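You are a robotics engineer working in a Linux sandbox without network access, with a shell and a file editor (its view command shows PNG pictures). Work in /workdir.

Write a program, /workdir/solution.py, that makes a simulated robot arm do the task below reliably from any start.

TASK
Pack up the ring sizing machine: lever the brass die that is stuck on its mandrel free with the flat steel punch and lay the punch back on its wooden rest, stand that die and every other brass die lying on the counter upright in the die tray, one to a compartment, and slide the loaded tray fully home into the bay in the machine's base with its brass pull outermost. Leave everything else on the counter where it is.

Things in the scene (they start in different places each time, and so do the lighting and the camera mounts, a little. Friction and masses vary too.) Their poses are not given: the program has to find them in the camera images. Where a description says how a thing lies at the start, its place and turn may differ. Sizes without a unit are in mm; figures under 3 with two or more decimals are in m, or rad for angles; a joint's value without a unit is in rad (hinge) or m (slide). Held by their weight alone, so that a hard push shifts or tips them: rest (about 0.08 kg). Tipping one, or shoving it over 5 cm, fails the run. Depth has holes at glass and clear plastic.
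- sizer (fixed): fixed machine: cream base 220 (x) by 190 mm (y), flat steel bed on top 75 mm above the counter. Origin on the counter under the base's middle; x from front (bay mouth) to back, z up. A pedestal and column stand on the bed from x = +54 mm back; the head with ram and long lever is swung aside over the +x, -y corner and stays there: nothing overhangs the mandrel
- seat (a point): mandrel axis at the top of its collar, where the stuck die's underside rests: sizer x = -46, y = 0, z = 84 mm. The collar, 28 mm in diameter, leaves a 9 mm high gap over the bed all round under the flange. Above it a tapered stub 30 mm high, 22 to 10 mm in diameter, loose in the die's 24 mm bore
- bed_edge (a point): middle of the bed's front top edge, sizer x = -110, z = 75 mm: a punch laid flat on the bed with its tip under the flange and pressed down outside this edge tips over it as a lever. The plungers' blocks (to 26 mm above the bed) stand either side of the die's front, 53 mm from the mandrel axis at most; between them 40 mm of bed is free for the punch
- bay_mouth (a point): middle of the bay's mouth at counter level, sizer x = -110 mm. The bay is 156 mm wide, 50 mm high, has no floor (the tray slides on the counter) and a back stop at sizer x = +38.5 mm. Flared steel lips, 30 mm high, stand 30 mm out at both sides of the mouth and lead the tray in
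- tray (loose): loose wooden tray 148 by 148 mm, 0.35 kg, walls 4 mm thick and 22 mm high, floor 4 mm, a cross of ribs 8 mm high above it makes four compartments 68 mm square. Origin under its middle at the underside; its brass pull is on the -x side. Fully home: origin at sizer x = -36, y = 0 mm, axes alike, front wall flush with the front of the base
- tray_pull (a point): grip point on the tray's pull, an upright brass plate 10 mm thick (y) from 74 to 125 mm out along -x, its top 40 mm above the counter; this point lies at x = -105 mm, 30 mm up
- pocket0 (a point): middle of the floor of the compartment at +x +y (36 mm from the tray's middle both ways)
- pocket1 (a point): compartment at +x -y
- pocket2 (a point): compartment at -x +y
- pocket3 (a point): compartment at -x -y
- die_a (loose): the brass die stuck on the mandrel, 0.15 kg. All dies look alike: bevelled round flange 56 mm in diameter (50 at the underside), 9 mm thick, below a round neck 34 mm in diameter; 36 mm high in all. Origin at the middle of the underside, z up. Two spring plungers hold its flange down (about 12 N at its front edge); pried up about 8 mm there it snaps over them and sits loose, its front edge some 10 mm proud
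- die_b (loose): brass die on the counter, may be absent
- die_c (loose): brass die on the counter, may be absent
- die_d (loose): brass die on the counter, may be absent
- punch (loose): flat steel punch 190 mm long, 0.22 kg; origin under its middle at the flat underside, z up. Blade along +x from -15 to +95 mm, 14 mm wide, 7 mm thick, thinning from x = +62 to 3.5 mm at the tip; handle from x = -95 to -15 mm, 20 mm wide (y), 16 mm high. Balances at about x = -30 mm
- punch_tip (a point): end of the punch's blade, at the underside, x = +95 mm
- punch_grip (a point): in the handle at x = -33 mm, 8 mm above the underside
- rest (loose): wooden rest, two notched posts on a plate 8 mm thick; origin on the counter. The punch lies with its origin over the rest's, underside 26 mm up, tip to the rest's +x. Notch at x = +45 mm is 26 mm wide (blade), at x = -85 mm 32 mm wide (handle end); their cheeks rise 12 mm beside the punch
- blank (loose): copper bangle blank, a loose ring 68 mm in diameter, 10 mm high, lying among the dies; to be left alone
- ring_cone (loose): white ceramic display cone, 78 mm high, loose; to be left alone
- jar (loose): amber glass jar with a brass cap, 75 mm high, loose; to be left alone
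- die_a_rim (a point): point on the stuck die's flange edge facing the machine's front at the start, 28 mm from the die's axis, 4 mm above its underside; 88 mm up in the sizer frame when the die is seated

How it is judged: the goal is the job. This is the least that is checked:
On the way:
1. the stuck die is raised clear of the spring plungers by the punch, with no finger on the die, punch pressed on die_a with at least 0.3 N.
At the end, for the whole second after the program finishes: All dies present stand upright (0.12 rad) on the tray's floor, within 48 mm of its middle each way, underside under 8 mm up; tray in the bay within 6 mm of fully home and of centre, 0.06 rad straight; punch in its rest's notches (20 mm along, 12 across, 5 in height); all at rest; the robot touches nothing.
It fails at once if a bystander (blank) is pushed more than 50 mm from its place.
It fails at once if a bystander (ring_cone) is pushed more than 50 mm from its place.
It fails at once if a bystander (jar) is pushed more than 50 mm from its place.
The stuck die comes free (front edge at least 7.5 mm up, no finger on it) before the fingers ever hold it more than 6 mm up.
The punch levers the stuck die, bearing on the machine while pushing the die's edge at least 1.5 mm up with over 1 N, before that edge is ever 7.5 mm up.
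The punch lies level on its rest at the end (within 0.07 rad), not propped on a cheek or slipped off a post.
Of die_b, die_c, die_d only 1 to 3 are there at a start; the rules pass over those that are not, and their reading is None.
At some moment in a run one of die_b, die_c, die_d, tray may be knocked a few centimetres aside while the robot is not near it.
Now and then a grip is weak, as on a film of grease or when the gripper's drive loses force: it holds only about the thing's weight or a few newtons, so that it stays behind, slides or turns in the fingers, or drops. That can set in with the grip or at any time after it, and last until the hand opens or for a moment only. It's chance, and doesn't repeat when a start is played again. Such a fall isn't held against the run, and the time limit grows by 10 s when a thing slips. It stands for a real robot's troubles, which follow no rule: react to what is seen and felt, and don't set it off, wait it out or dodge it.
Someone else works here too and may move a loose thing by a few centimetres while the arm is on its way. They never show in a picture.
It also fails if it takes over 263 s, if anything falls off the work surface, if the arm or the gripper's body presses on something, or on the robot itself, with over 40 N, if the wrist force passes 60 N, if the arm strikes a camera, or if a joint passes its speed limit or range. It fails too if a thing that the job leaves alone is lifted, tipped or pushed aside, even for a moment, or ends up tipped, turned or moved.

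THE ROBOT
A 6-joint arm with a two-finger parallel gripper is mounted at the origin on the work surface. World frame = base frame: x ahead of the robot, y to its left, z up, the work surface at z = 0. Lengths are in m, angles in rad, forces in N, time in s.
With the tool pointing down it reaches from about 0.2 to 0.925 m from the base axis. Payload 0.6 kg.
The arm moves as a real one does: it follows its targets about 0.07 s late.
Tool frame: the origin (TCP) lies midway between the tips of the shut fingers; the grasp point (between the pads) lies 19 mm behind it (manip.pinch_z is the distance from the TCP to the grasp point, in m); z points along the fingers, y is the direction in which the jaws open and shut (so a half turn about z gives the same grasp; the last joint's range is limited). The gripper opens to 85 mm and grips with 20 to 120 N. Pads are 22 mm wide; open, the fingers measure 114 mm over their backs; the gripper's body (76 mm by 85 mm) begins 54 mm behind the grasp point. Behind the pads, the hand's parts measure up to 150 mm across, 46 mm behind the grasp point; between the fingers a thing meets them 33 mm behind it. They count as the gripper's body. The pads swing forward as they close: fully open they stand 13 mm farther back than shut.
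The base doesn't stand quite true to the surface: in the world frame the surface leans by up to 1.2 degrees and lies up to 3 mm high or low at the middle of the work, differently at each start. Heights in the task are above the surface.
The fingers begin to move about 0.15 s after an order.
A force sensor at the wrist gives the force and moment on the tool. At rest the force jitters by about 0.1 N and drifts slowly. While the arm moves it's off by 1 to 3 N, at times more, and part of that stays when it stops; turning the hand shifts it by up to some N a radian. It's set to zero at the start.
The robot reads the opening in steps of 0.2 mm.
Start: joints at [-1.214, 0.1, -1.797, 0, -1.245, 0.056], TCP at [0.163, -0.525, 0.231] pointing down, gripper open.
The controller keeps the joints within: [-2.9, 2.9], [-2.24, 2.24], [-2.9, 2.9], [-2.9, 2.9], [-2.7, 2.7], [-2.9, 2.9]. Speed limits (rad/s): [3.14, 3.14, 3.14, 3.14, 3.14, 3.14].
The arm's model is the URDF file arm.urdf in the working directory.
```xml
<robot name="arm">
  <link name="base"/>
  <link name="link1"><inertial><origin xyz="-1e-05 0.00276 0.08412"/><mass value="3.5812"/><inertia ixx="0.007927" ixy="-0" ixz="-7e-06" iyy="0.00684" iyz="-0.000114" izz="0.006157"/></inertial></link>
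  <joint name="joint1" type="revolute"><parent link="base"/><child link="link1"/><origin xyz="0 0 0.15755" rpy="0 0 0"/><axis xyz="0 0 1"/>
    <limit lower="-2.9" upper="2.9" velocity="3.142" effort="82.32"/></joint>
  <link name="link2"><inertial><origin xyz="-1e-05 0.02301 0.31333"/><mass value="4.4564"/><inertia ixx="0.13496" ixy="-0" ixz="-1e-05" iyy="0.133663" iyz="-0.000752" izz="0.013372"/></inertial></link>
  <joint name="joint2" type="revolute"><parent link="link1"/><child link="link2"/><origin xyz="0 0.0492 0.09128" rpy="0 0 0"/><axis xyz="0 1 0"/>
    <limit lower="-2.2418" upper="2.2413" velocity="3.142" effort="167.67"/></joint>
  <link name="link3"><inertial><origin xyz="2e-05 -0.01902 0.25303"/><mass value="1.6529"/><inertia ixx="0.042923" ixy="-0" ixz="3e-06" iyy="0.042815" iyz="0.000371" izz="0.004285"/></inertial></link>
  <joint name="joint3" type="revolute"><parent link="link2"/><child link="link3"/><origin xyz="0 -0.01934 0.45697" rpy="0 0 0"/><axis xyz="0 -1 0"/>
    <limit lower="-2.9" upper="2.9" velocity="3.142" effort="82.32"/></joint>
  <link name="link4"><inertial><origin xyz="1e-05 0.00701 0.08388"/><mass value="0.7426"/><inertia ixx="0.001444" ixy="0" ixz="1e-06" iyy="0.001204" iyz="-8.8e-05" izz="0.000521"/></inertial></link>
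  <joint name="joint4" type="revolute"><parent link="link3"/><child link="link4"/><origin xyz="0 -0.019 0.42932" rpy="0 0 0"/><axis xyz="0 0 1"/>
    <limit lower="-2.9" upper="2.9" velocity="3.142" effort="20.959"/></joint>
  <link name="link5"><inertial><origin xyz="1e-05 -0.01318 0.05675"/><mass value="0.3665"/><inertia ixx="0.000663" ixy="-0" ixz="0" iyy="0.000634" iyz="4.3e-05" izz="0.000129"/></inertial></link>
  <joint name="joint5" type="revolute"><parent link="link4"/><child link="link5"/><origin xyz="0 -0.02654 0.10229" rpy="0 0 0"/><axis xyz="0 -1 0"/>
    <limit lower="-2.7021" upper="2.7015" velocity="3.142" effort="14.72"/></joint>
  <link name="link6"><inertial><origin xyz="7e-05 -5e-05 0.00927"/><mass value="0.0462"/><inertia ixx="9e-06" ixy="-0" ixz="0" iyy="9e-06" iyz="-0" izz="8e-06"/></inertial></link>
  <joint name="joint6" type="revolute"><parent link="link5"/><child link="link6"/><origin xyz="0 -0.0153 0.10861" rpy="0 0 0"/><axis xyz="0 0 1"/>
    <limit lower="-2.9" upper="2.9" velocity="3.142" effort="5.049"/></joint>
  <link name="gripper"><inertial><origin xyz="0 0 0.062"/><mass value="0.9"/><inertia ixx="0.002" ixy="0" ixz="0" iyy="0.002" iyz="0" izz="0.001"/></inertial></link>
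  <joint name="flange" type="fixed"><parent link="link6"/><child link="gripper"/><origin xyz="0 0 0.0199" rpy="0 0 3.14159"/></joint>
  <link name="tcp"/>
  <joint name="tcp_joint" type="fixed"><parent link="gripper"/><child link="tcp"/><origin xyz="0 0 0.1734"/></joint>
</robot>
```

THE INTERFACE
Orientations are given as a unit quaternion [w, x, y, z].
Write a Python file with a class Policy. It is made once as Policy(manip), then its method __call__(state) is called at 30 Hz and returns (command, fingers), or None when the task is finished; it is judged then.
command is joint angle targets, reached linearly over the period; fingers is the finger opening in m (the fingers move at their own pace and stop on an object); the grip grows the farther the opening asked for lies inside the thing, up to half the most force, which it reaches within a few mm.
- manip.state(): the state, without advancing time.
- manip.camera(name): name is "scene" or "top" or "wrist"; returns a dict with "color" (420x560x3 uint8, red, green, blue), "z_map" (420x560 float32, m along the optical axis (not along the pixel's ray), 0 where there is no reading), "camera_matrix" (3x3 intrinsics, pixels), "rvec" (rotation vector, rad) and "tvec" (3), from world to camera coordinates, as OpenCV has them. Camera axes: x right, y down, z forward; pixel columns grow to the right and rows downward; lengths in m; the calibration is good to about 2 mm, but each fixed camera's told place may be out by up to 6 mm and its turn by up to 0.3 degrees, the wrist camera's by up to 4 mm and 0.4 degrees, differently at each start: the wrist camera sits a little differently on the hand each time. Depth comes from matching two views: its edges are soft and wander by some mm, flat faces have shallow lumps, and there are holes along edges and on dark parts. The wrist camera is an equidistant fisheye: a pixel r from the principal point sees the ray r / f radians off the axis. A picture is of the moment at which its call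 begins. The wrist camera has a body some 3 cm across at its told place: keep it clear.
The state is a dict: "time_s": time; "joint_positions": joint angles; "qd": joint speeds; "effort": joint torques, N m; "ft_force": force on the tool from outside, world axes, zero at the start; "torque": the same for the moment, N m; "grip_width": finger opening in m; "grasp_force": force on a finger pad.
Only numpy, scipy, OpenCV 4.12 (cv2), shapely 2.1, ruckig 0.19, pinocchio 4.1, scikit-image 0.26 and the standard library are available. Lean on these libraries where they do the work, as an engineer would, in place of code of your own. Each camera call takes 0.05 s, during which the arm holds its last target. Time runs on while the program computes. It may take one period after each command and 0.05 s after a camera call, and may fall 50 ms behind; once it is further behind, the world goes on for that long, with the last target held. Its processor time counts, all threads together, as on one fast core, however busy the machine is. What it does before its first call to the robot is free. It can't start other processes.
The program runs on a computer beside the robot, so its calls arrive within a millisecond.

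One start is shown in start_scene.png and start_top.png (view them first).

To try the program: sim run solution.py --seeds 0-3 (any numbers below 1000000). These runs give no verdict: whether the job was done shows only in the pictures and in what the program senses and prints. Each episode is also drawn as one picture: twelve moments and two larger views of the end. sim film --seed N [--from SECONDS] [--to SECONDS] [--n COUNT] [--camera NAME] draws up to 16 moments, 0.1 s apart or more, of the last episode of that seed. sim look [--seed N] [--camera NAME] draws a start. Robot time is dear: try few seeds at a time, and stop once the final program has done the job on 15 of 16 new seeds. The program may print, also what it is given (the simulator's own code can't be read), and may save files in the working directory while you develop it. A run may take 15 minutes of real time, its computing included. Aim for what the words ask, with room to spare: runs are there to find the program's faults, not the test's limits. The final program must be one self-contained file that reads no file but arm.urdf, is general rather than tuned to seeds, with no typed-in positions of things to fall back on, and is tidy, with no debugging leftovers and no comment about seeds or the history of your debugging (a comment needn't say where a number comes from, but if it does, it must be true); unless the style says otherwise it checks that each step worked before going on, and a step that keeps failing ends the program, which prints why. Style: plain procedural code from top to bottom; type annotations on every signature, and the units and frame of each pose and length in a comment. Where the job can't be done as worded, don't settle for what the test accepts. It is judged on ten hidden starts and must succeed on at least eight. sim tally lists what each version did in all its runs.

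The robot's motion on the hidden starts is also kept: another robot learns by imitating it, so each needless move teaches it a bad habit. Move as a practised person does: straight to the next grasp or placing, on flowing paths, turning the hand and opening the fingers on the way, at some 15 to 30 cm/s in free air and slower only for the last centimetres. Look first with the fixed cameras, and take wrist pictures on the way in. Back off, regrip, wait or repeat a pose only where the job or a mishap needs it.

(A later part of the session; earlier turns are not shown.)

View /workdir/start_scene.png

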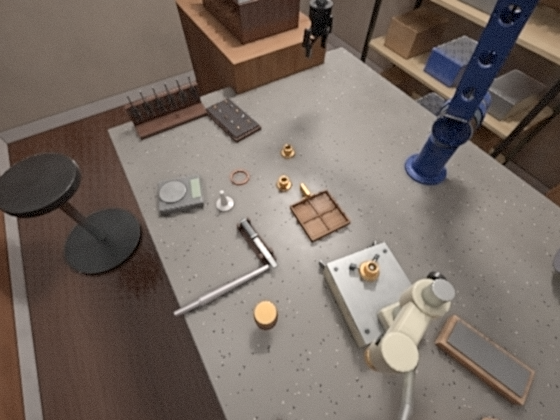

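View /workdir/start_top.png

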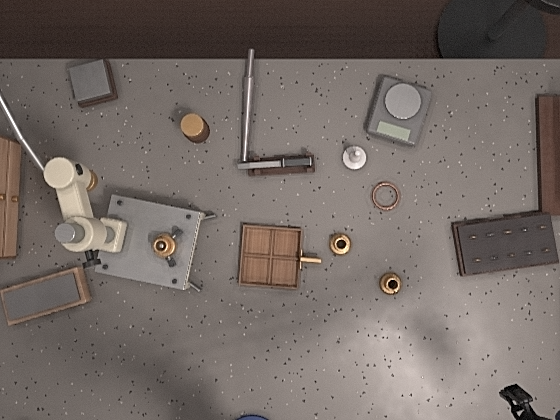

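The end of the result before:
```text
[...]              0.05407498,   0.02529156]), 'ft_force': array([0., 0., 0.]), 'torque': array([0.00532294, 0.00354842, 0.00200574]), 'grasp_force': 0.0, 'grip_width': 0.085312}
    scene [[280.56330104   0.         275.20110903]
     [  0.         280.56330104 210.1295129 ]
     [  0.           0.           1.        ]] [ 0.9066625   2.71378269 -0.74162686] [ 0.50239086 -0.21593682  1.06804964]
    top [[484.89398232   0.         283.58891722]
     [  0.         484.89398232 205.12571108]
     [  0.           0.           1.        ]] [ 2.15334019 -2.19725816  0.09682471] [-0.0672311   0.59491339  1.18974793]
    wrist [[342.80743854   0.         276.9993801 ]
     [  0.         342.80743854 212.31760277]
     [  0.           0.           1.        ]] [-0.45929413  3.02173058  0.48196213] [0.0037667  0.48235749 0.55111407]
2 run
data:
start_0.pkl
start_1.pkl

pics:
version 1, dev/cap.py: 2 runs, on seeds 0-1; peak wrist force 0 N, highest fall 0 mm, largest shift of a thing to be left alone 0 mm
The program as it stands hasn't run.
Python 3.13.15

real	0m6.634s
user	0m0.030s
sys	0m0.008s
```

```bash
cd /workdir; for s in 2 3 4 5 6 7; do sim look --seed $s --camera top; done; sim look --seed 0 --camera wrist;  sim look --seed 0; ls -la pics; python -c "
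import cv2,pinocchio,ruckig,scipy,skimage;print(cv2.__version__)"
```

```text
picture: /workdir/pics/look_1.png
picture: /workdir/pics/look_2.png
picture: /workdir/pics/look_3.png
picture: /workdir/pics/look_4.png
picture: /workdir/pics/look_5.png
picture: /workdir/pics/look_6.png
picture: /workdir/pics/look_7.png
picture: /workdir/pics/look_8.png
total 2744
drwxr-xr-x 2 agent agent   4096 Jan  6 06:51 .
drwxr-xr-x 5 agent agent   4096 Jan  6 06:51 ..
-rw-r--r-- 1 agent agent 347646 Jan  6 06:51 look_1.png
-rw-r--r-- 1 agent agent 346105 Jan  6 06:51 look_2.png
-rw-r--r-- 1 agent agent 347081 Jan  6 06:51 look_3.png
-rw-r--r-- 1 agent agent 343240 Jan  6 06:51 look_4.png
-rw-r--r-- 1 agent agent 341969 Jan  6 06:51 look_5.png
-rw-r--r-- 1 agent agent 345243 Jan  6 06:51 look_6.png
-rw-r--r-- 1 agent agent 362887 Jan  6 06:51 look_7.png
-rw-r--r-- 1 agent agent 354798 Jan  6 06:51 look_8.png
4.12.0
```

```bash
cd /workdir; python -c "
import cv2,numpy as np
I=[cv2.imread(f'pics/look_{i}.png') for i in range(1,9)]
print([i.shape for i in I])
cv2.imwrite('dev/m.png',np.vstack([np.hstack(I[0:3]),np.hstack(I[3:6]),np.hstack(I[6:8]+[I[7]*0])]))
import pickle
d=pickle.load(open('data/start_0.pkl','rb'))
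c=d['top']['color'][:,:,::-1]
cv2.imwrite('dev/a.png',cv2.resize(c[110:330,40:440],None,fx=4,fy=4,interpolation=cv2.INTER_CUBIC))
"
```

View /workdir/dev/m.png

View /workdir/dev/a.png

```text
[(420, 560, 3), (420, 560, 3), (420, 560, 3), (420, 560, 3), (420, 560, 3), (420, 560, 3), (420, 560, 3), (420, 560, 3)]
```

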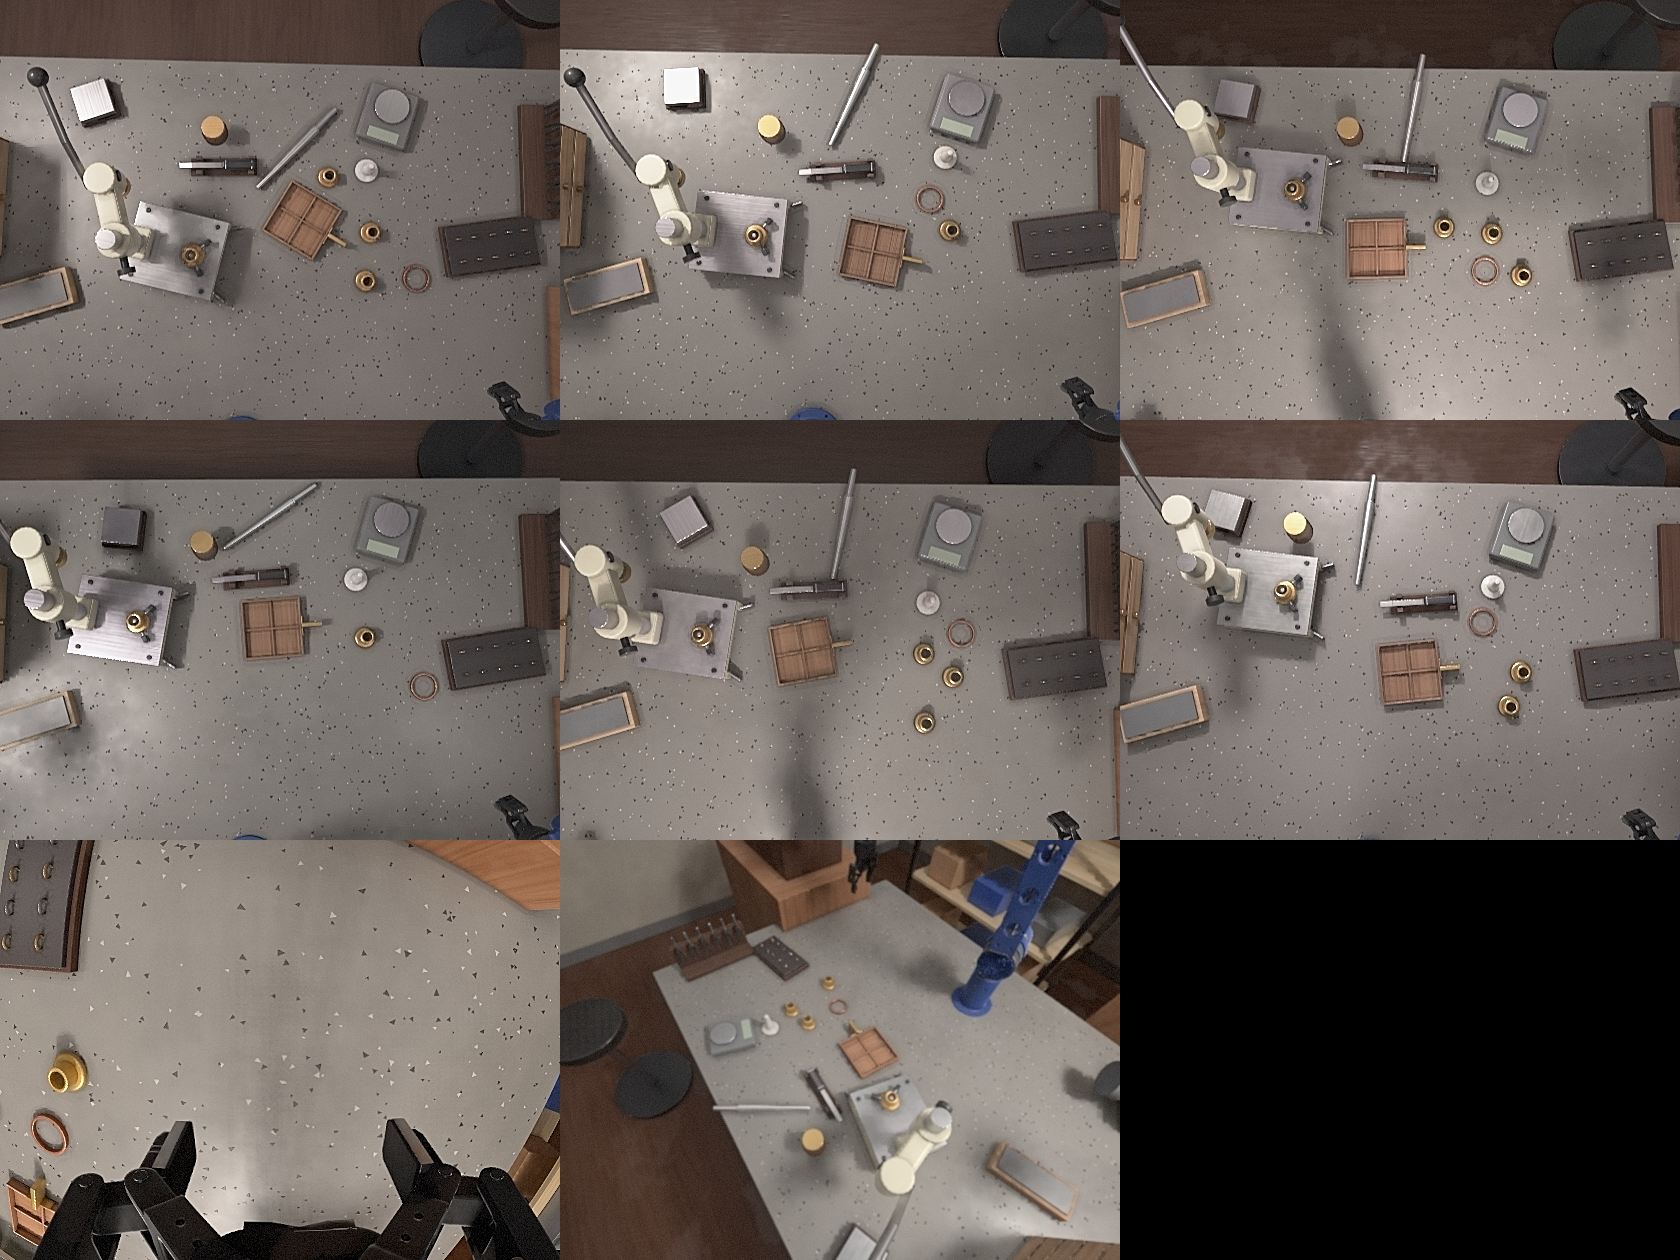

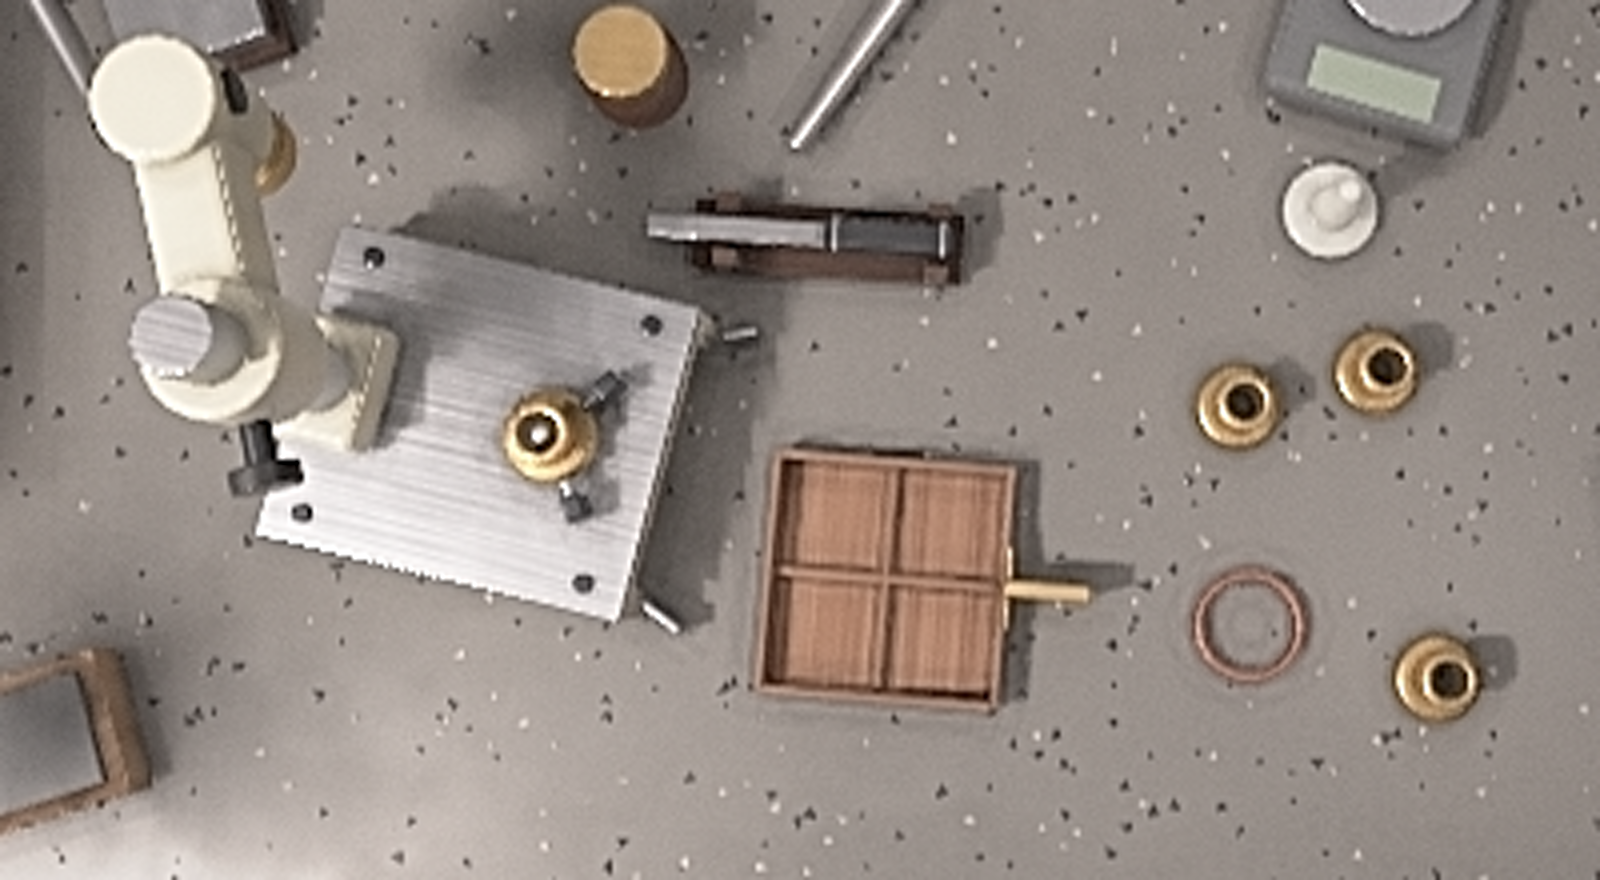

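```bash
cd /workdir; cat > dev/u.py <<'E'
import numpy as np, cv2, pickle
def cloud(c,fish=False):
    K=c['camera_matrix'];z=c['z_map'].astype(float)
    v,u=np.mgrid[:420,:560]
    x=(u-K[0,2])/K[0,0];y=(v-K[1,2])/K[1,1]
    if fish:
        r=np.hypot(x,y)+1e-9;s=np.tan(r)/r;x=x*s;y=y*s
    P=np.dstack([x*z,y*z,z]);R=cv2.Rodrigues(np.array(c['rvec'],float))[0]
    W=(P-c['tvec'])@R
    W[z<=0]=np.nan
    return W
def hm(h,lo,hi):
    im=cv2.applyColorMap(np.nan_to_num(np.clip((h-lo)/(hi-lo),0,1)*255).astype(np.uint8),cv2.COLORMAP_TURBO);im[np.isnan(h)]=0
    return im
def campos(c):
    R=cv2.Rodrigues(np.array(c['rvec'],float))[0];return -R.T@c['tvec'],R.T
E
python -c "
import sys;sys.path.insert(0,'dev')
from u import *
np.set_printoptions(precision=4,suppress=True)
d=pickle.load(open('data/start_0.pkl','rb'))
for n in ('scene','top','wrist'): print(n,*campos(d[n]))
W=cloud(d['top'])
a=cv2.resize(hm(W[110:330,40:440,2],-0.015,0.12),None,fx=4,fy=4,interpolation=cv2.INTER_NEAREST)
S=cloud(d['scene']);Wr=cloud(d['wrist'],True)
b=np.hstack([hm(S[...,2],-.015,.12),hm(Wr[...,2],-.015,.06),hm(W[...,2],-.02,.02)])[:,:1600]
cv2.imwrite('dev/a.png',np.vstack([a,b]))
for uv in [(175,219),(262,254),(349,211),(245,168),(0,0),(559,419),(280,60)]: print(W[uv[1],uv[0]])
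import pinocchio as pin
m=pin.buildModelFromUrdf('arm.urdf');da=m.createData();pin.framesForwardKinematics(m,da,d['state']['joint_positions']);T=da.oMf[m.getFrameId('tcp')];print(T)
p,R=campos(d['wrist']);print(T.rotation.T@(p-T.translation),T.rotation.T@R)
"
```

View /workdir/dev/a.png

```text
scene [0.839  0.2833 0.8469] [[-0.8244  0.4838 -0.2938]
 [ 0.5658  0.7175 -0.4063]
 [ 0.0143 -0.5012 -0.8652]]
top [ 0.4822 -0.1042  1.2178] [[-0.0073 -0.9954  0.096 ]
 [-0.9999  0.0082  0.0083]
 [-0.009  -0.0959 -0.9954]]
wrist [ 0.1908 -0.6003  0.3737] [[-0.9548 -0.2824 -0.0925]
 [-0.2971  0.9075  0.297 ]
 [ 0.      0.3111 -0.9504]]
[0.5582 0.1514 0.1225]
[ 0.4774 -0.0404  0.0226]
[ 0.5827 -0.2575  0.009 ]
[ 0.6873 -0.0006  0.0458]
[ 1.5365  1.0882 -0.7023]
[ 0.2565 -0.4656  0.54  ]
[ 0.9815 -0.0874 -0.0073]
  R =
    0.296272    -0.955104  2.88446e-05
   -0.955104    -0.296272  0.000101127
-8.80405e-05 -5.75106e-05           -1
  p =  0.162985 -0.525264  0.231298

[ 0.0799 -0.0043 -0.1424] [[ 0.0009 -0.9504 -0.311 ]
 [ 1.      0.0008  0.0004]
 [-0.0001 -0.311   0.9504]]
```

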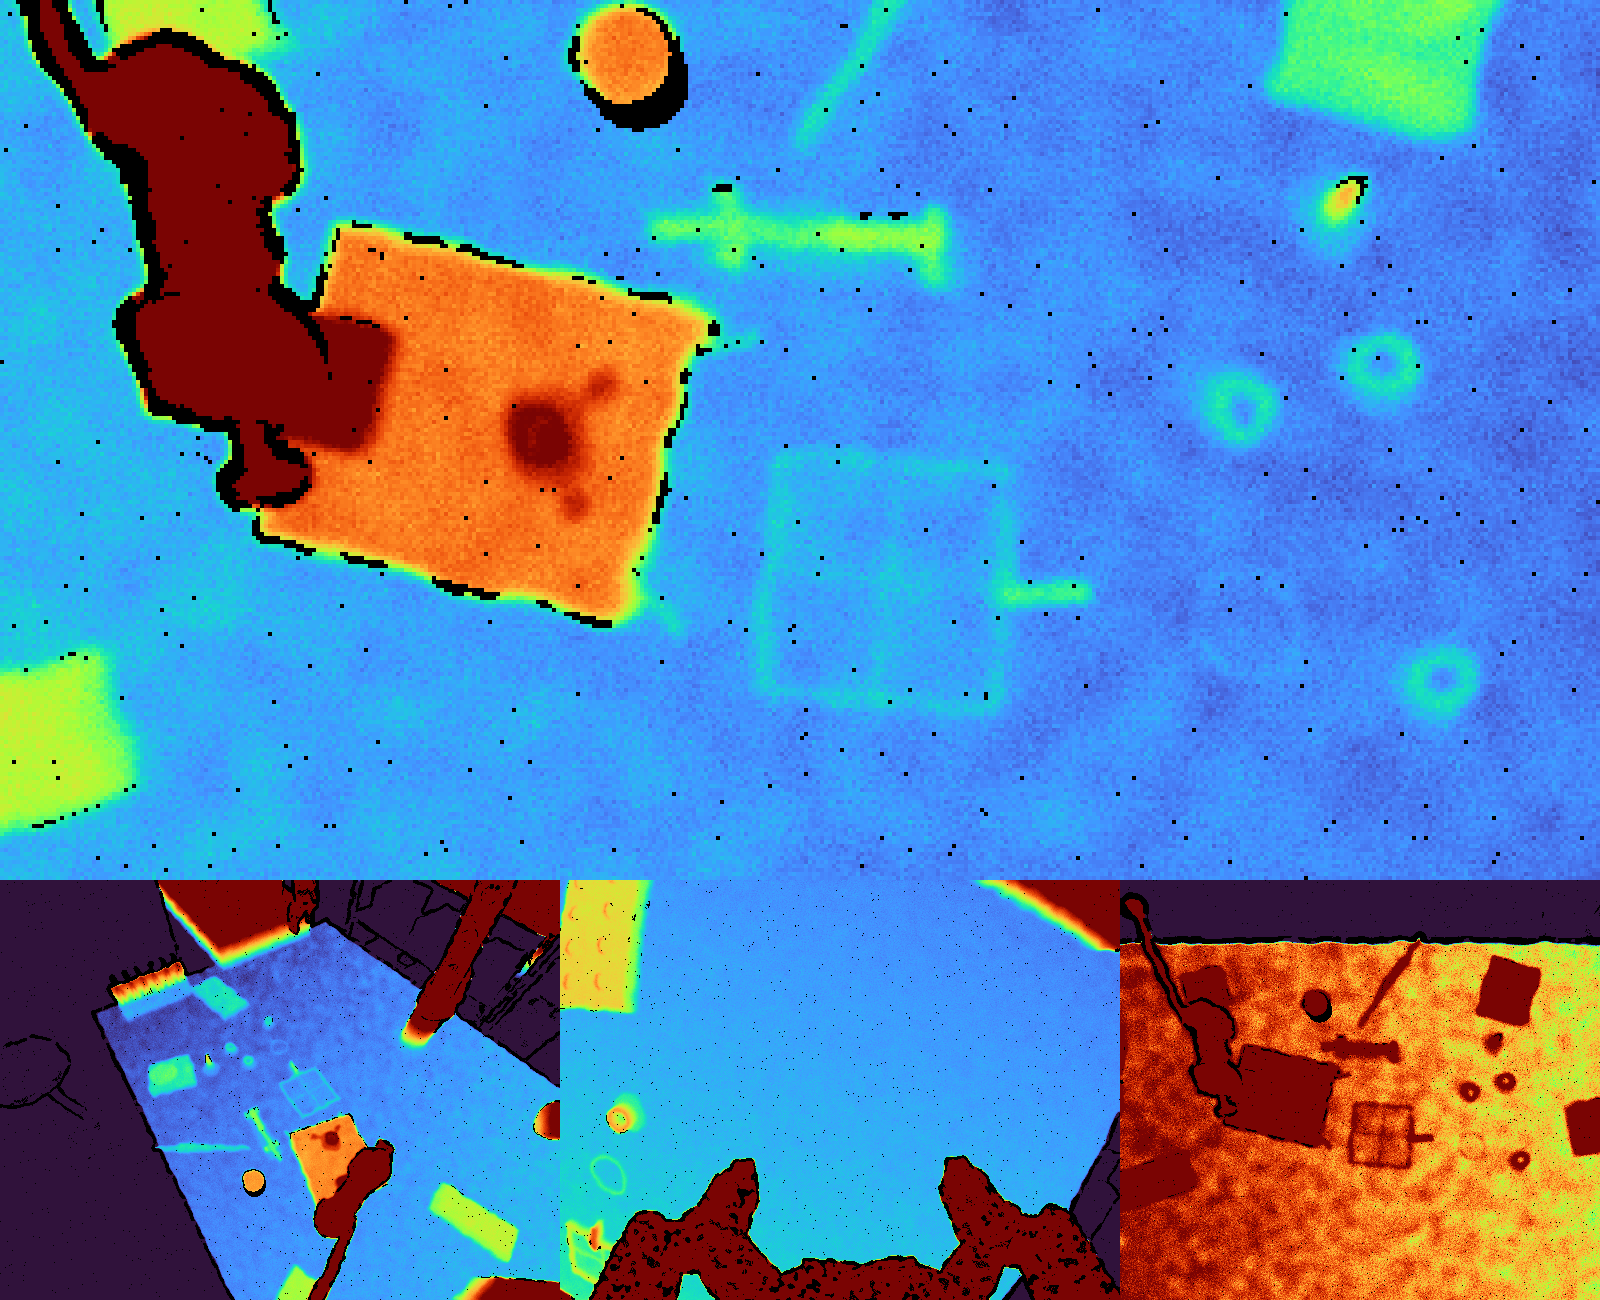

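```bash
cd /workdir; cat > dev/cap2.py <<'E'
import numpy as np, pickle, os, time, pinocchio as pin
from scipy.spatial.transform import Rotation as Ro
M=pin.buildModelFromUrdf('arm.urdf');D=M.createData();F=M.getFrameId('tcp')
def fk(q):
    pin.framesForwardKinematics(M,D,q);return D.oMf[F].copy()
def ik(T,q):
    q=q.copy()
    for _ in range(10):
        e=pin.log6(fk(q).actInv(T)).vector
        if np.linalg.norm(e)<1e-7:break
        q+=np.linalg.solve(pin.computeFrameJacobian(M,D,q,F),e)
    return q
def SE(p): return pin.SE3(Ro.from_euler('ZYX',[p[3],p[4],np.pi]).as_matrix(),np.array(p[:3]))
class Policy:
    def __init__(s, manip):
        s.m=manip;s.g=s.run();s.rec=[];s.log=[]
    def shot(s,n,tag):
        st=s.m.state();c=s.m.camera(n);c['state']=st;c['tag']=tag;c['name']=n;s.rec.append(c)
    def run(s):
        for n in ('scene','top','wrist'): s.shot(n,'start')
        q=s.st['joint_positions'].copy();T=fk(q)
        p=np.r_[T.translation,np.arctan2(T.rotation[1,0],T.rotation[0,0]),0]
        h=np.pi/2
        for goal,w in [([.68,-.05,.16,-h,0],.085),([.68,-.05,.11,-h,0],.045),([.55,0.0,.17,-h,0],.045),([.55,.12,.18,-h,0],.02),([.48,-.04,.13,-h,0],.034),([.48,-.06,.15,0,0],.085),([.48,-.12,.15,h*.9,0],.085),([.48,-.08,.15,-h,0.3],0.0),([.55,-.27,.12,-h,0],.06)]:
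            goal=np.array(goal);n=int(30*max(np.linalg.norm(goal[:3]-p[:3])/.2,abs(goal[3]-p[3])/1.0,.6))
            for i in range(1,n+12):
                u=min(i/n,1);u=u**3*(10-15*u+6*u*u)
                q=ik(SE(p+(goal-p)*u),q);s.log.append((s.st,q,w))
                if i==int(n*.7): s.shot('wrist','moving')
                yield q,w
            p=goal;s.shot('wrist','still')
        s.shot('top','end')
        k=len([f for f in os.listdir('data') if f.startswith('tour')])
        pickle.dump((s.rec,s.log),open(f'data/tour_{k}.pkl','wb'))
    def __call__(s, st):
        s.st=st
        return next(s.g,None)
E
time sim run dev/cap2.py --seeds 2-3; python -c "
import sys;sys.path.insert(0,'dev')
from u import *
rec,log=pickle.load(open('data/tour_0.pkl','rb'))
S=[c for c in rec if c['tag']=='still']
def g(L): return np.vstack([np.hstack(L[i:i+3]) for i in (0,3,6)])
cv2.imwrite('dev/a.png',g([c['color'][...,::-1] for c in S]))
cv2.imwrite('dev/m.png',g([hm(cloud(c,True)[...,2],-.01,.06 if i not in (2,3) else .14) for i,c in enumerate(S)]))
"
```

View /workdir/dev/a.png

View /workdir/dev/m.png

```text
seed 2: ran (18.97 s)
  peaks (forces smoothed over 0.04 s; joint_speed as a share of its limit): {'wrist_N': 3.11, 'joint_speed': 0.61}; upsets: ['tray was moved 19 mm at 2.4 s']
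seed 3: ran (19.02 s, 0.05 s of it while the program computed)
  peaks (forces smoothed over 0.04 s; joint_speed as a share of its limit): {'wrist_N': 3.11, 'joint_speed': 0.61}; upsets: ['tray was moved 25 mm at 1.8 s']
seed 2 drawn, picture: /workdir/pics/film_4_2.png
seed 3 drawn, picture: /workdir/pics/film_4_3.png
2 run

real	0m44.520s
user	0m0.033s
sys	0m0.008s
```

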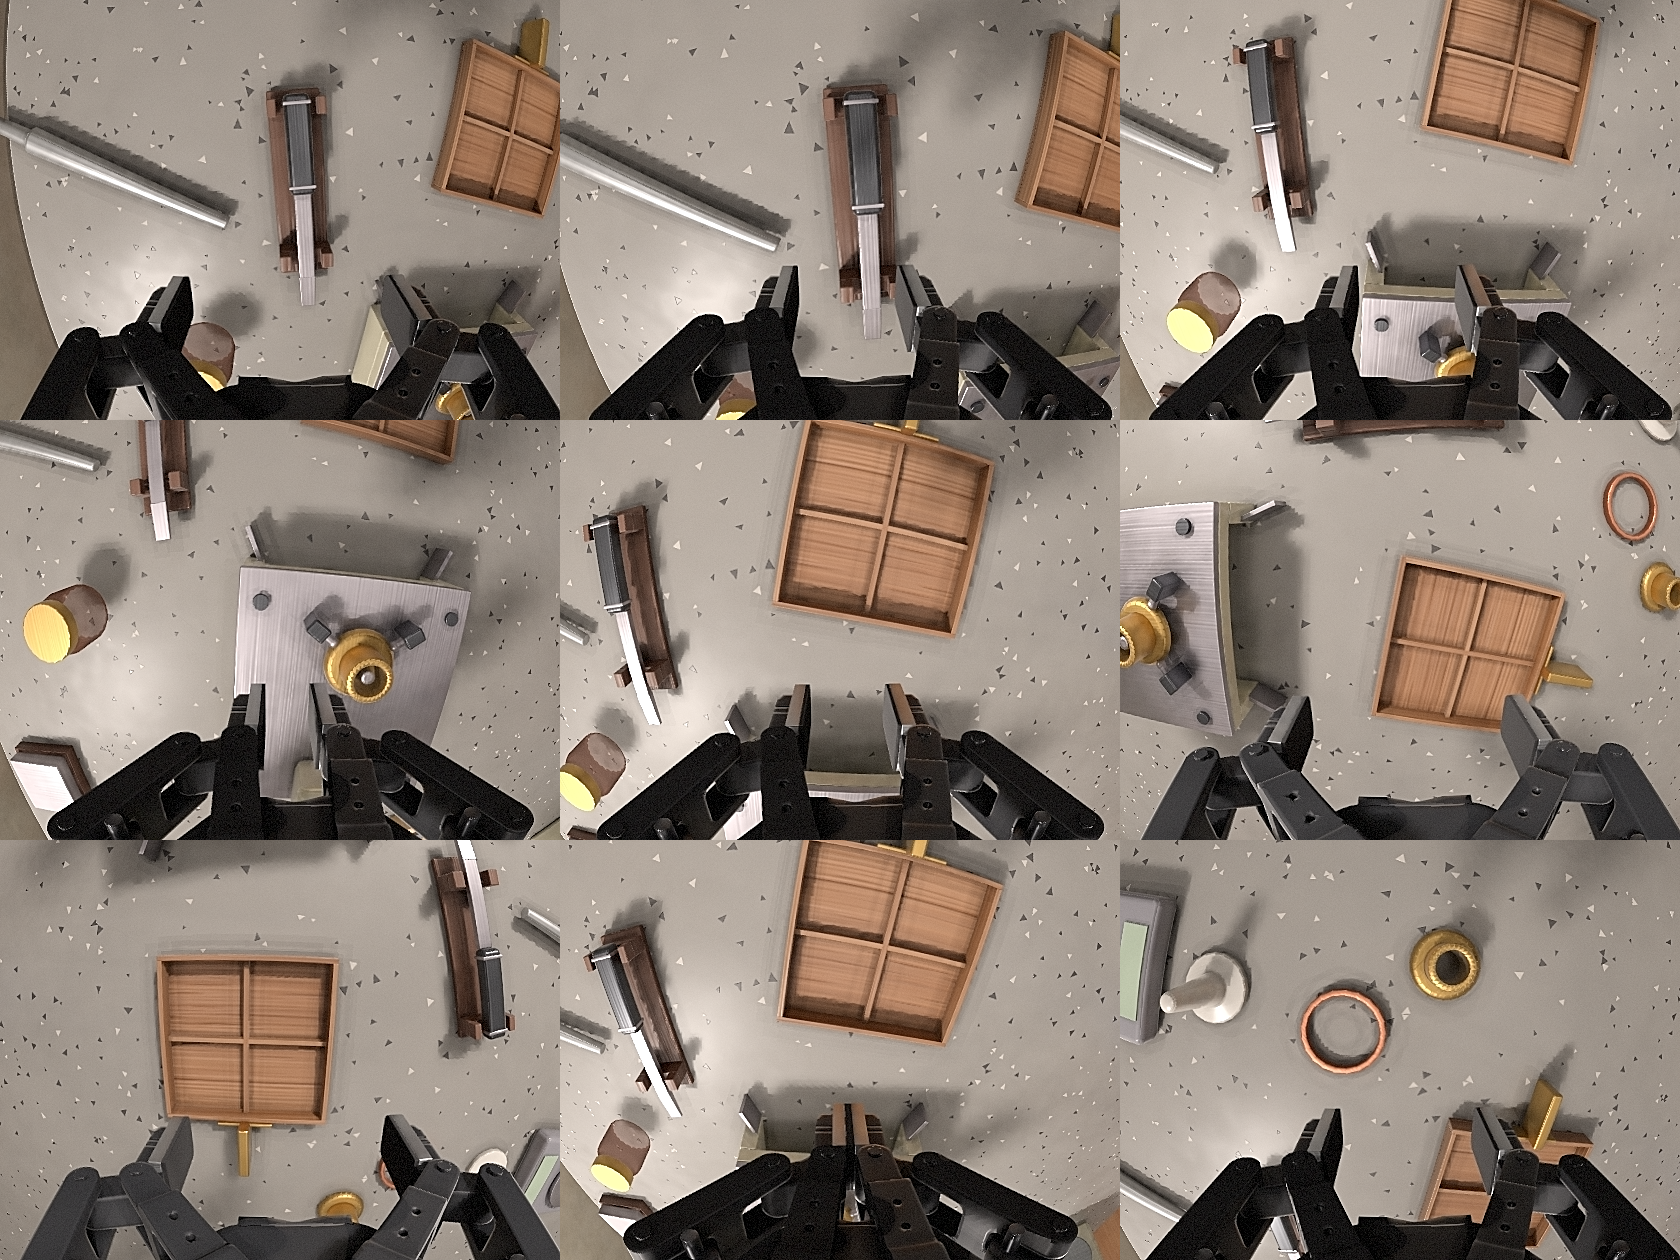

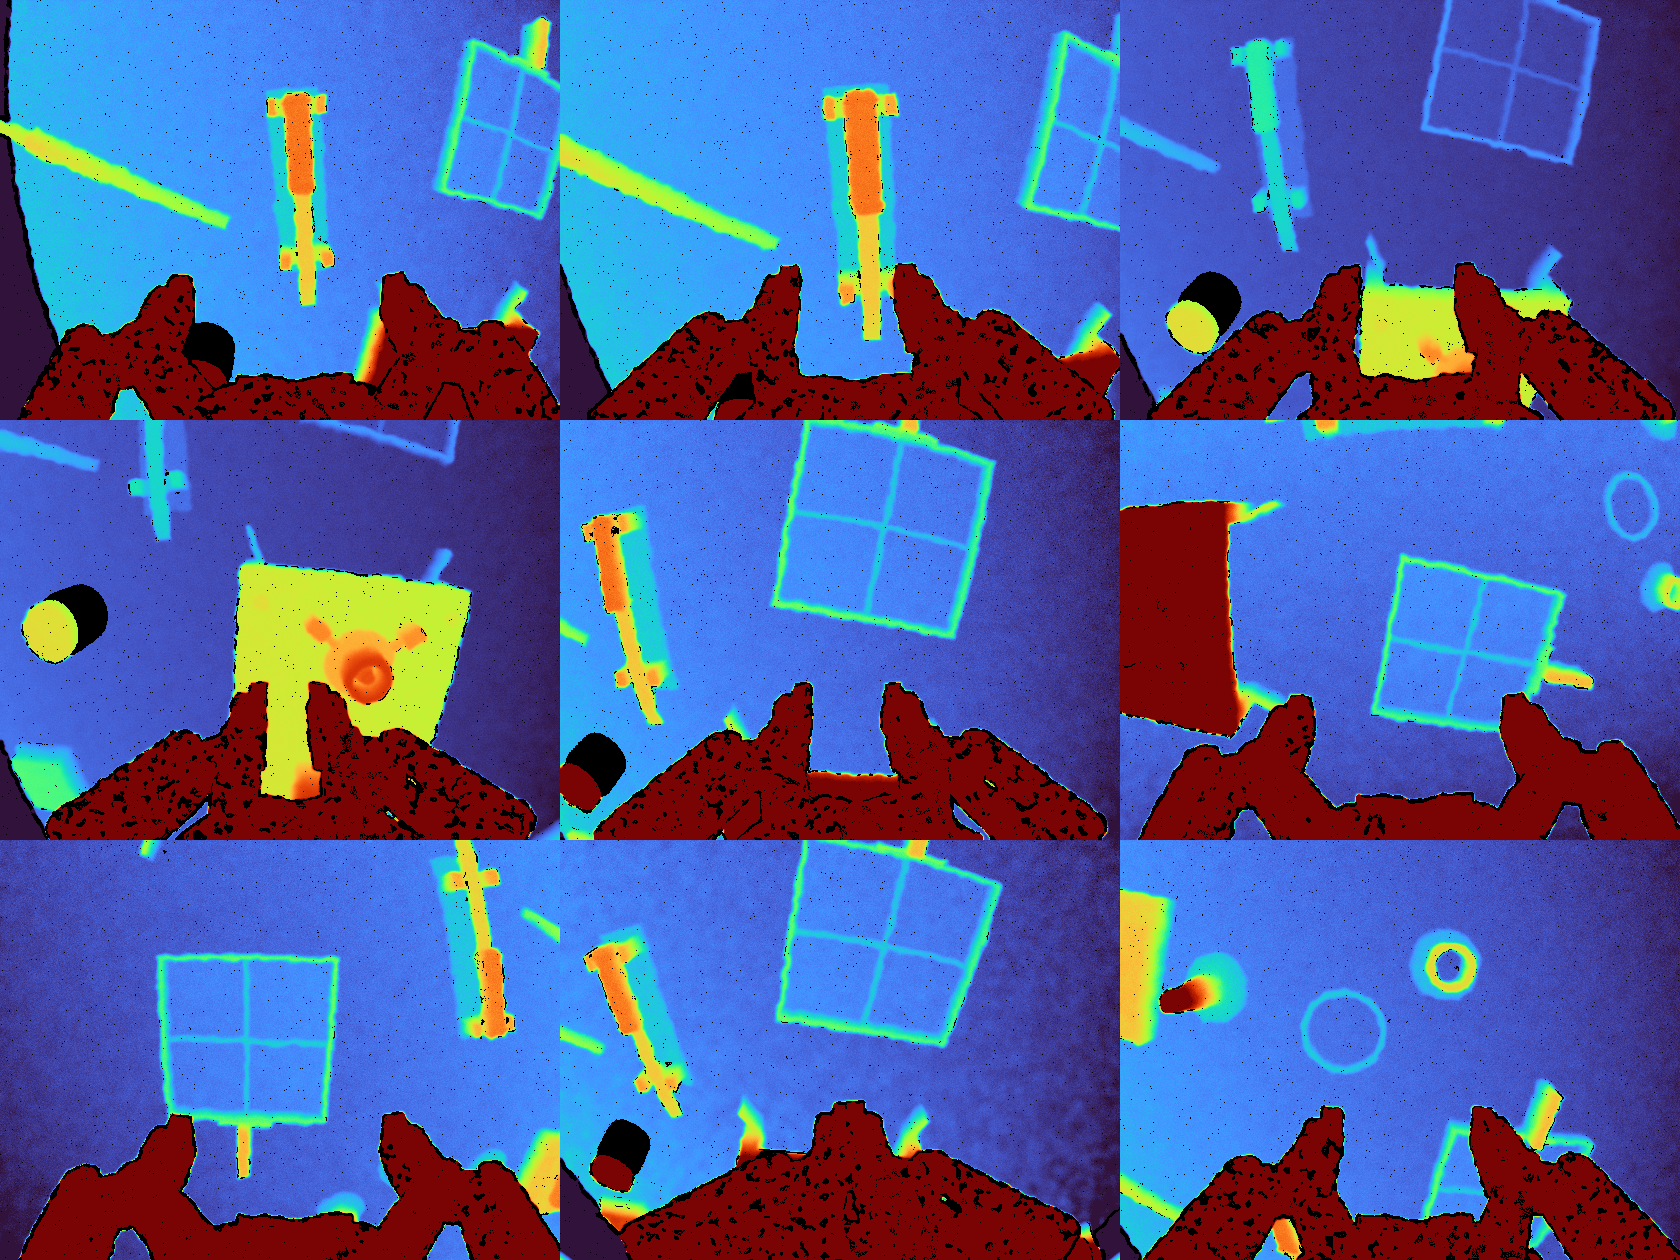

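```bash
cd /workdir; cat > dev/he.py <<'E'
import sys;sys.path.insert(0,'dev')
from u import *
from cap2 import fk
from scipy.optimize import least_squares
from scipy.spatial import cKDTree
from scipy.spatial.transform import Rotation as Ro
from scipy import ndimage as ni
np.set_printoptions(precision=4,suppress=True,linewidth=150)
def rays(uv,K,fs=1,dc=(0,0)):
    x=(uv-K[:2,2]-dc)/(K[0,0]*fs);r=np.linalg.norm(x,axis=1,keepdims=True)+1e-9
    return np.c_[x*np.sin(r)/r,np.cos(r)]
def calib(S,free_f=False,verbose=True):
    obs=[]
    for c in S:
        W=cloud(c,True);g=cv2.cvtColor(c['color'],cv2.COLOR_RGB2GRAY).astype(np.float32)
        bg=cv2.medianBlur(g.astype(np.uint8),15).astype(np.float32);d=(bg-g)/(bg+1)
        sat=cv2.cvtColor(cv2.blur(c['color'],(9,9)),cv2.COLOR_RGB2HSV)[...,1]
        ok=cv2.erode(((np.nan_to_num(W[...,2],nan=0)<.02)&(sat<50)&(bg>70)).astype(np.uint8),np.ones((11,11)))
        l,n=ni.label((d>.2));A=ni.sum(np.ones_like(d),l,range(1,n+1));cm=np.array(ni.center_of_mass(d,l,range(1,n+1)))[:,::-1]
        i=cm.round().astype(int);k=(A>=5)&(A<80)&(ok[i[:,1],i[:,0]]>0)&np.isfinite(W[i[:,1],i[:,0],0])
        p,R=campos(c);T=fk(c['state']['joint_positions'])
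        obs.append(dict(uv=cm[k],W=W[i[k,1],i[k,0]],p=p,R=R,T=T,z=c['z_map'][i[k,1],i[k,0]]))
    K=S[0]['camera_matrix']
    def pts(x,o):
        R=o['R']@Ro.from_rotvec(x[3:6]).as_matrix();p=o['p']+o['T'].rotation@x[:3]
        r=rays(o['uv'],K,1+x[9]*free_f,x[10:12]*100*free_f);d=r@R.T
        t=(x[6]+x[7]*(p[0]-.55)+x[8]*p[1]-p[2])/(d[:,2]-x[7]*d[:,0]-x[8]*d[:,1])
        return p+d*t[:,None],t*r[:,2]
    W=np.vstack([o['W'] for o in obs]);x=np.zeros(12);x[6:9]=np.linalg.lstsq(np.c_[np.ones(len(W)),W[:,0]-.55,W[:,1]],W[:,2],rcond=None)[0]
    if verbose:print('depth plane',x[6:9])
    for th in (.008,.006,.004,.003,.002,.0012,.001,.001):
        P=[pts(x,o)[0] for o in obs];pairs=[]
        for a in range(len(P)):
            for b in range(a):
                d,j=cKDTree(P[b]).query(P[a]);k=d<th;pairs.append((a,b,np.where(k)[0],j[k]))
        def res(x):
            P=[pts(x,o)[0] for o in obs]
            return np.r_[np.concatenate([(P[a][i]-P[b][j])[:,:2].ravel() for a,b,i,j in pairs])*1e3,x*10]
        r=least_squares(res,x,loss='cauchy',f_scale=th*200,x_scale=.001);x=r.x
    if verbose:
        print(len(r.fun),'rms',r.fun.std(),'t',x[:3]*1e3,'rot deg',np.degrees(x[3:6]),'plane',x[6:9],'f,c',x[9:])
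        for o in obs:
            z=pts(x,o)[1];e=(o['z']-z)*1e3;rr=np.linalg.norm(o['uv']-K[:2,2],axis=1)
            print(' depth err', [round(float(np.median(e[(rr>a)&(rr<a+70)])),2) for a in (0,70,140,210)], 'z',np.median(z).round(3))
    return x,obs
if __name__=='__main__':
  for k in (0,1):
    rec,log=pickle.load(open(f'data/tour_{k}.pkl','rb'))
    S=[c for c in rec if c['tag']=='still']
    calib(S);calib(S,True)
    for c in rec[2:8]:
        p,R=campos(c);T=fk(c['state']['joint_positions']);print(c['tag'],T.rotation.T@(p-T.translation))
    for i in range(0,len(log),12):
        st,q,w=log[i];print(i,round(st['time_s'],3),(fk(st['joint_positions']).translation-fk(q).translation)*1e3,st['ft_force'],st['torque'],st['grip_width'],w) if k==0 else 0
E
python dev/he.py
```

```text
depth plane [-0.0002  0.0184  0.0025]
2296 rms 0.27866585933974153 t [-0.4592 -1.2537  1.4737] rot deg [ 0.0932  0.2796 -0.3134] plane [-0.0019  0.0185  0.0047] f,c [0. 0. 0.]
 depth err [-0.76, -0.88, -0.56, -0.87] z 0.291
 depth err [-0.36, -0.43, -0.67, -0.68] z 0.252
 depth err [-0.37, -1.02, -0.25, -0.38] z 0.313
 depth err [nan, -0.67, -0.82, -0.55] z 0.312
 depth err [0.18, -0.06, -0.73, -0.35] z 0.274
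 depth err [-1.68, -0.57, -0.72, -0.66] z 0.301
 depth err [nan, -0.49, -0.4, -0.29] z 0.308
 depth err [-0.43, -1.06, -0.46, -0.48] z 0.29
 depth err [0.02, -0.59, -0.5, -0.2] z 0.274
depth plane [-0.0002  0.0184  0.0025]
2300 rms 0.27728121766505165 t [-0.4536 -1.2826  1.6523] rot deg [ 0.1084  0.1987 -0.3196] plane [-0.0019  0.0184  0.0046] f,c [-0.0005 -0.005  -0.0015]
 depth err [-0.66, -0.76, -0.57, -0.97] z 0.291
 depth err [-0.25, -0.27, -0.62, -0.58] z 0.252
 depth err [-0.22, -0.92, -0.12, -0.07] z 0.313
 depth err [nan, -0.66, -0.75, -0.5] z 0.312
 depth err [0.38, 0.08, -0.29, -0.18] z 0.273
 depth err [-1.54, -0.46, -0.49, -0.29] z 0.301
 depth err [nan, -0.18, -0.28, -0.3] z 0.307
 depth err [-0.25, -0.98, 0.02, -0.24] z 0.29
 depth err [0.19, -0.43, -0.36, -0.13] z 0.274
start [ 0.0799 -0.0043 -0.1424]
moving [ 0.0799 -0.0043 -0.1424]
still [ 0.0799 -0.0043 -0.1424]
moving [ 0.0799 -0.0043 -0.1424]
still [ 0.0799 -0.0043 -0.1424]
moving [ 0.0799 -0.0043 -0.1424]
0 0.0 [-0.0044 -0.004   0.0006] [0. 0. 0.] [-0.0042  0.0007  0.0032] 0.085312 0.085
12 0.55 [-4.2293 -4.2033  0.9851] [-0.0723 -0.1779  0.3824] [-0.012   0.0118  0.0074] 0.085064 0.085
24 0.95 [-12.5966 -11.5811   1.7886] [-0.1646 -0.1685 -0.7133] [-0.0103  0.019  -0.0043] 0.085064 0.085
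36 1.35 [-21.0473 -19.2221   3.0831] [-0.8201 -1.4367  1.7768] [-0.017   0.0115  0.0047] 0.085064 0.085
48 1.75 [-25.885  -23.4346   4.6327] [ 1.0208 -1.682   1.4933] [-0.0171 -0.0048 -0.0009] 0.085064 0.085
60 2.15 [-26.0788 -22.4248   4.0721] [-1.3379  0.0654  0.8089] [ 0.0045 -0.0075  0.0013] 0.085064 0.085
72 2.55 [-20.3675 -17.1717   3.2047] [-1.5169 -0.7536  0.275 ] [ 0.0178 -0.0093 -0.002 ] 0.085064 0.085
84 3.0 [-11.7661  -9.6325   1.8781] [-0.4302 -0.1537 -1.1557] [ 0.0161 -0.0097 -0.0011] 0.085064 0.085
96 3.4 [-2.9346 -2.5471  0.3551] [-0.5037 -0.5638 -0.6136] [ 0.008  -0.0105 -0.004 ] 0.085064 0.085
108 3.8 [-0.1489 -0.2062  0.0855] [-0.4235 -0.3048 -0.6067] [-0.0033  0.0049 -0.0048] 0.085064 0.085
120 4.25 [ 0.1685 -0.0383  6.3637] [-0.3275 -0.3978  0.0137] [-0.0029  0.0086  0.0039] 0.085064 0.045
132 4.7 [0.0371 0.0321 3.0927] [0.5573 0.0114 0.1395] [ 0.0002 -0.0205 -0.0022] 0.044888000000000004 0.045
144 5.1 [-0.3957  0.0433 -0.6998] [ 0.0632 -0.2922 -0.2857] [0.0026 0.002  0.0002] 0.044888000000000004 0.045
156 5.55 [ 32.0652 -12.7898 -15.7265] [ 2.5586 -1.2734 -2.4577] [-0.0265 -0.0541 -0.0062] 0.044888000000000004 0.045
168 6.0 [0.1701 0.4782 1.8678] [-1.016   0.1387 -0.1604] [0.0199 0.0399 0.0065] 0.044888000000000004 0.045
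180 6.45 [-0.0045 -4.1357 -0.9146] [ 0.0612 -0.1932 -0.0457] [ 0.0008 -0.0051  0.0072] 0.044888000000000004 0.02
192 6.9 [  0.0842 -19.6265  -1.6311] [ 0.2    -0.6715 -1.6078] [-0.0365  0.005  -0.0007] 0.020088 0.02
204 7.3 [ 0.2757 -0.1052 -0.0501] [-0.0296 -0.5363 -0.7031] [-0.0051  0.0038  0.0065] 0.020088 0.02
216 7.75 [10.7418 24.0543  7.2154] [-0.1862  1.0807 -0.1346] [ 0.0854 -0.0325 -0.0054] 0.033976 0.034
228 8.2 [ 7.5618 16.6908  5.596 ] [-1.5009 -1.4581 -0.5491] [-0.0204 -0.0268 -0.0038] 0.033976 0.034
240 8.6 [-0.2623 -0.2483 -0.0613] [ 0.1006  0.0401 -0.6103] [ 0.0104 -0.0026  0.0019] 0.033976 0.034
252 9.05 [ 0.1442  1.0159 -0.5383] [ 0.1014  0.509  -0.8921] [ 0.0031 -0.0025 -0.0048] 0.044888000000000004 0.085
264 9.45 [ 0.1278  3.055  -2.5989] [-1.1875 -0.7999  0.3213] [ 0.0022  0.0075 -0.0114] 0.085064 0.085
276 9.85 [ 0.2103  2.8254 -2.3383] [ 0.1586 -1.3815  0.1976] [ 0.0022  0.0096 -0.0002] 0.085064 0.085
288 10.3 [ 0.2583  1.166  -0.6753] [-0.8371 -0.6924 -0.0049] [-0.0033  0.0112  0.0016] 0.085064 0.085
300 10.7 [ 0.045   0.2517 -0.1052] [-0.5339 -0.0175 -0.6577] [-0.0074  0.0188  0.0038] 0.085064 0.085
312 11.15 [0.0371 3.2941 0.2517] [-0.2616 -0.2772 -1.06  ] [ 0.0095  0.0094 -0.0076] 0.085064 0.085
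324 11.55 [0.1823 7.771  0.8678] [-0.8322  0.2853  0.3785] [-0.004   0.0112 -0.0055] 0.085064 0.085
336 12.0 [0.123  3.6989 0.8473] [-0.2566  0.5254 -1.3527] [-0.0194  0.0119  0.0011] 0.085064 0.085
348 12.4 [ 0.0827 -0.193   0.5482] [-0.5033 -0.5022 -0.0911] [-0.0102  0.0076  0.0037] 0.085064 0.085
360 12.85 [-0.0178 -0.2371  0.0353] [-0.69   -0.4769 -0.6749] [-0.004   0.0037  0.01  ] 0.085064 0.0
372 13.25 [ 0.5104 -1.0982  0.3034] [-1.373  -0.9371 -0.7771] [-0.0087  0.0106  0.0091] 0.030256 0.0
384 13.65 [-0.3115 -1.8629 -0.0741] [ 0.153  -0.5962 -0.8904] [ 0.0143 -0.0053 -0.0031] 0.0 0.0
396 14.05 [-0.2032 -2.6018  0.0308] [-3.4874  0.9808  0.9221] [ 0.0123 -0.0555 -0.0004] 0.0 0.0
408 14.45 [ 0.1827 -1.7852 -0.2117] [-0.4315  0.8706 -0.6704] [-0.0494 -0.1082 -0.004 ] 0.0 0.0
420 14.9 [ 0.2932 -1.7767 -0.4094] [-0.7136 -1.116  -0.6646] [-0.1556 -0.0811 -0.0059] 0.0 0.0
432 15.3 [ 0.1991 -0.5044 -0.3569] [-0.3847 -1.2041 -0.4875] [-0.1921 -0.0176 -0.0055] 0.0 0.0
444 15.7 [ 0.0865  0.1297 -0.118 ] [ 0.7518 -0.3418 -0.2506] [-0.1923 -0.0096 -0.0091] 0.0 0.0
456 16.1 [-0.0037  0.055  -0.0107] [ 0.5477 -0.3275 -0.3292] [-0.2015 -0.0041 -0.0038] 0.0 0.06
468 16.55 [-11.2003  30.545    5.3663] [ 0.431  -0.1238 -0.5302] [-0.1073  0.0158  0.0008] 0.035712 0.06
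480 17.0 [-6.5758 16.2384  2.1164] [-0.0703 -0.4191 -0.5485] [-0.0258  0.0047  0.0052] 0.060016 0.06
492 17.4 [-0.3062 -0.1376 -0.321 ] [-0.1058  0.135  -0.4394] [0.0058 0.0004 0.0048] 0.060016 0.06
depth plane [-0.0013  0.0016  0.0117]
2870 rms 0.27623951823894655 t [ 3.2588 -1.0356 -0.4155] rot deg [-0.0622 -0.0257 -0.5819] plane [0.001  0.0019 0.0133] f,c [0. 0. 0.]
 depth err [1.86, 2.01, 2.06, 2.04] z 0.298
 depth err [1.52, 1.65, 1.25, 1.62] z 0.253
 depth err [2.44, 2.47, 2.58, 2.15] z 0.304
 depth err [2.33, 2.74, 2.51, 2.4] z 0.312
 depth err [2.16, 2.13, 2.05, 1.92] z 0.271
 depth err [2.78, 2.55, 2.28, 2.56] z 0.314
 depth err [2.41, 2.25, 2.77, 2.48] z 0.306
 depth err [2.09, 3.0, 2.16, 2.32] z 0.288
 depth err [2.05, 1.91, 2.3, 2.15] z 0.275
depth plane [-0.0013  0.0016  0.0117]
2872 rms 0.27361544666095566 t [ 3.2411 -1.0114 -0.0885] rot deg [-0.0269 -0.0793 -0.5849] plane [0.0011 0.0021 0.0133] f,c [-0.0008 -0.0028 -0.0027]
 depth err [2.23, 2.36, 2.27, 2.47] z 0.298
 depth err [1.89, 1.98, 1.49, 1.91] z 0.252
 depth err [2.8, 2.84, 2.95, 2.39] z 0.304
 depth err [2.62, 3.03, 2.77, 2.64] z 0.311
 depth err [2.53, 2.47, 2.5, 2.24] z 0.27
 depth err [3.12, 2.94, 2.45, 3.03] z 0.313
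 depth err [2.73, 2.5, 3.05, 2.63] z 0.306
 depth err [2.45, 3.35, 2.49, 2.64] z 0.287
 depth err [2.4, 2.28, 2.66, 2.53] z 0.275
start [ 0.0799 -0.0043 -0.1424]
moving [ 0.0799 -0.0043 -0.1424]
still [ 0.0799 -0.0043 -0.1424]
moving [ 0.0799 -0.0043 -0.1424]
still [ 0.0799 -0.0043 -0.1424]
moving [ 0.0799 -0.0043 -0.1424]
numpy/_core/fromnumeric.py:3860: RuntimeWarning: Mean of empty slice.
  return _methods._mean(a, axis=axis, dtype=dtype,
numpy/_core/_methods.py:144: RuntimeWarning: invalid value encountered in scalar divide
  ret = ret.dtype.type(ret / rcount)
```

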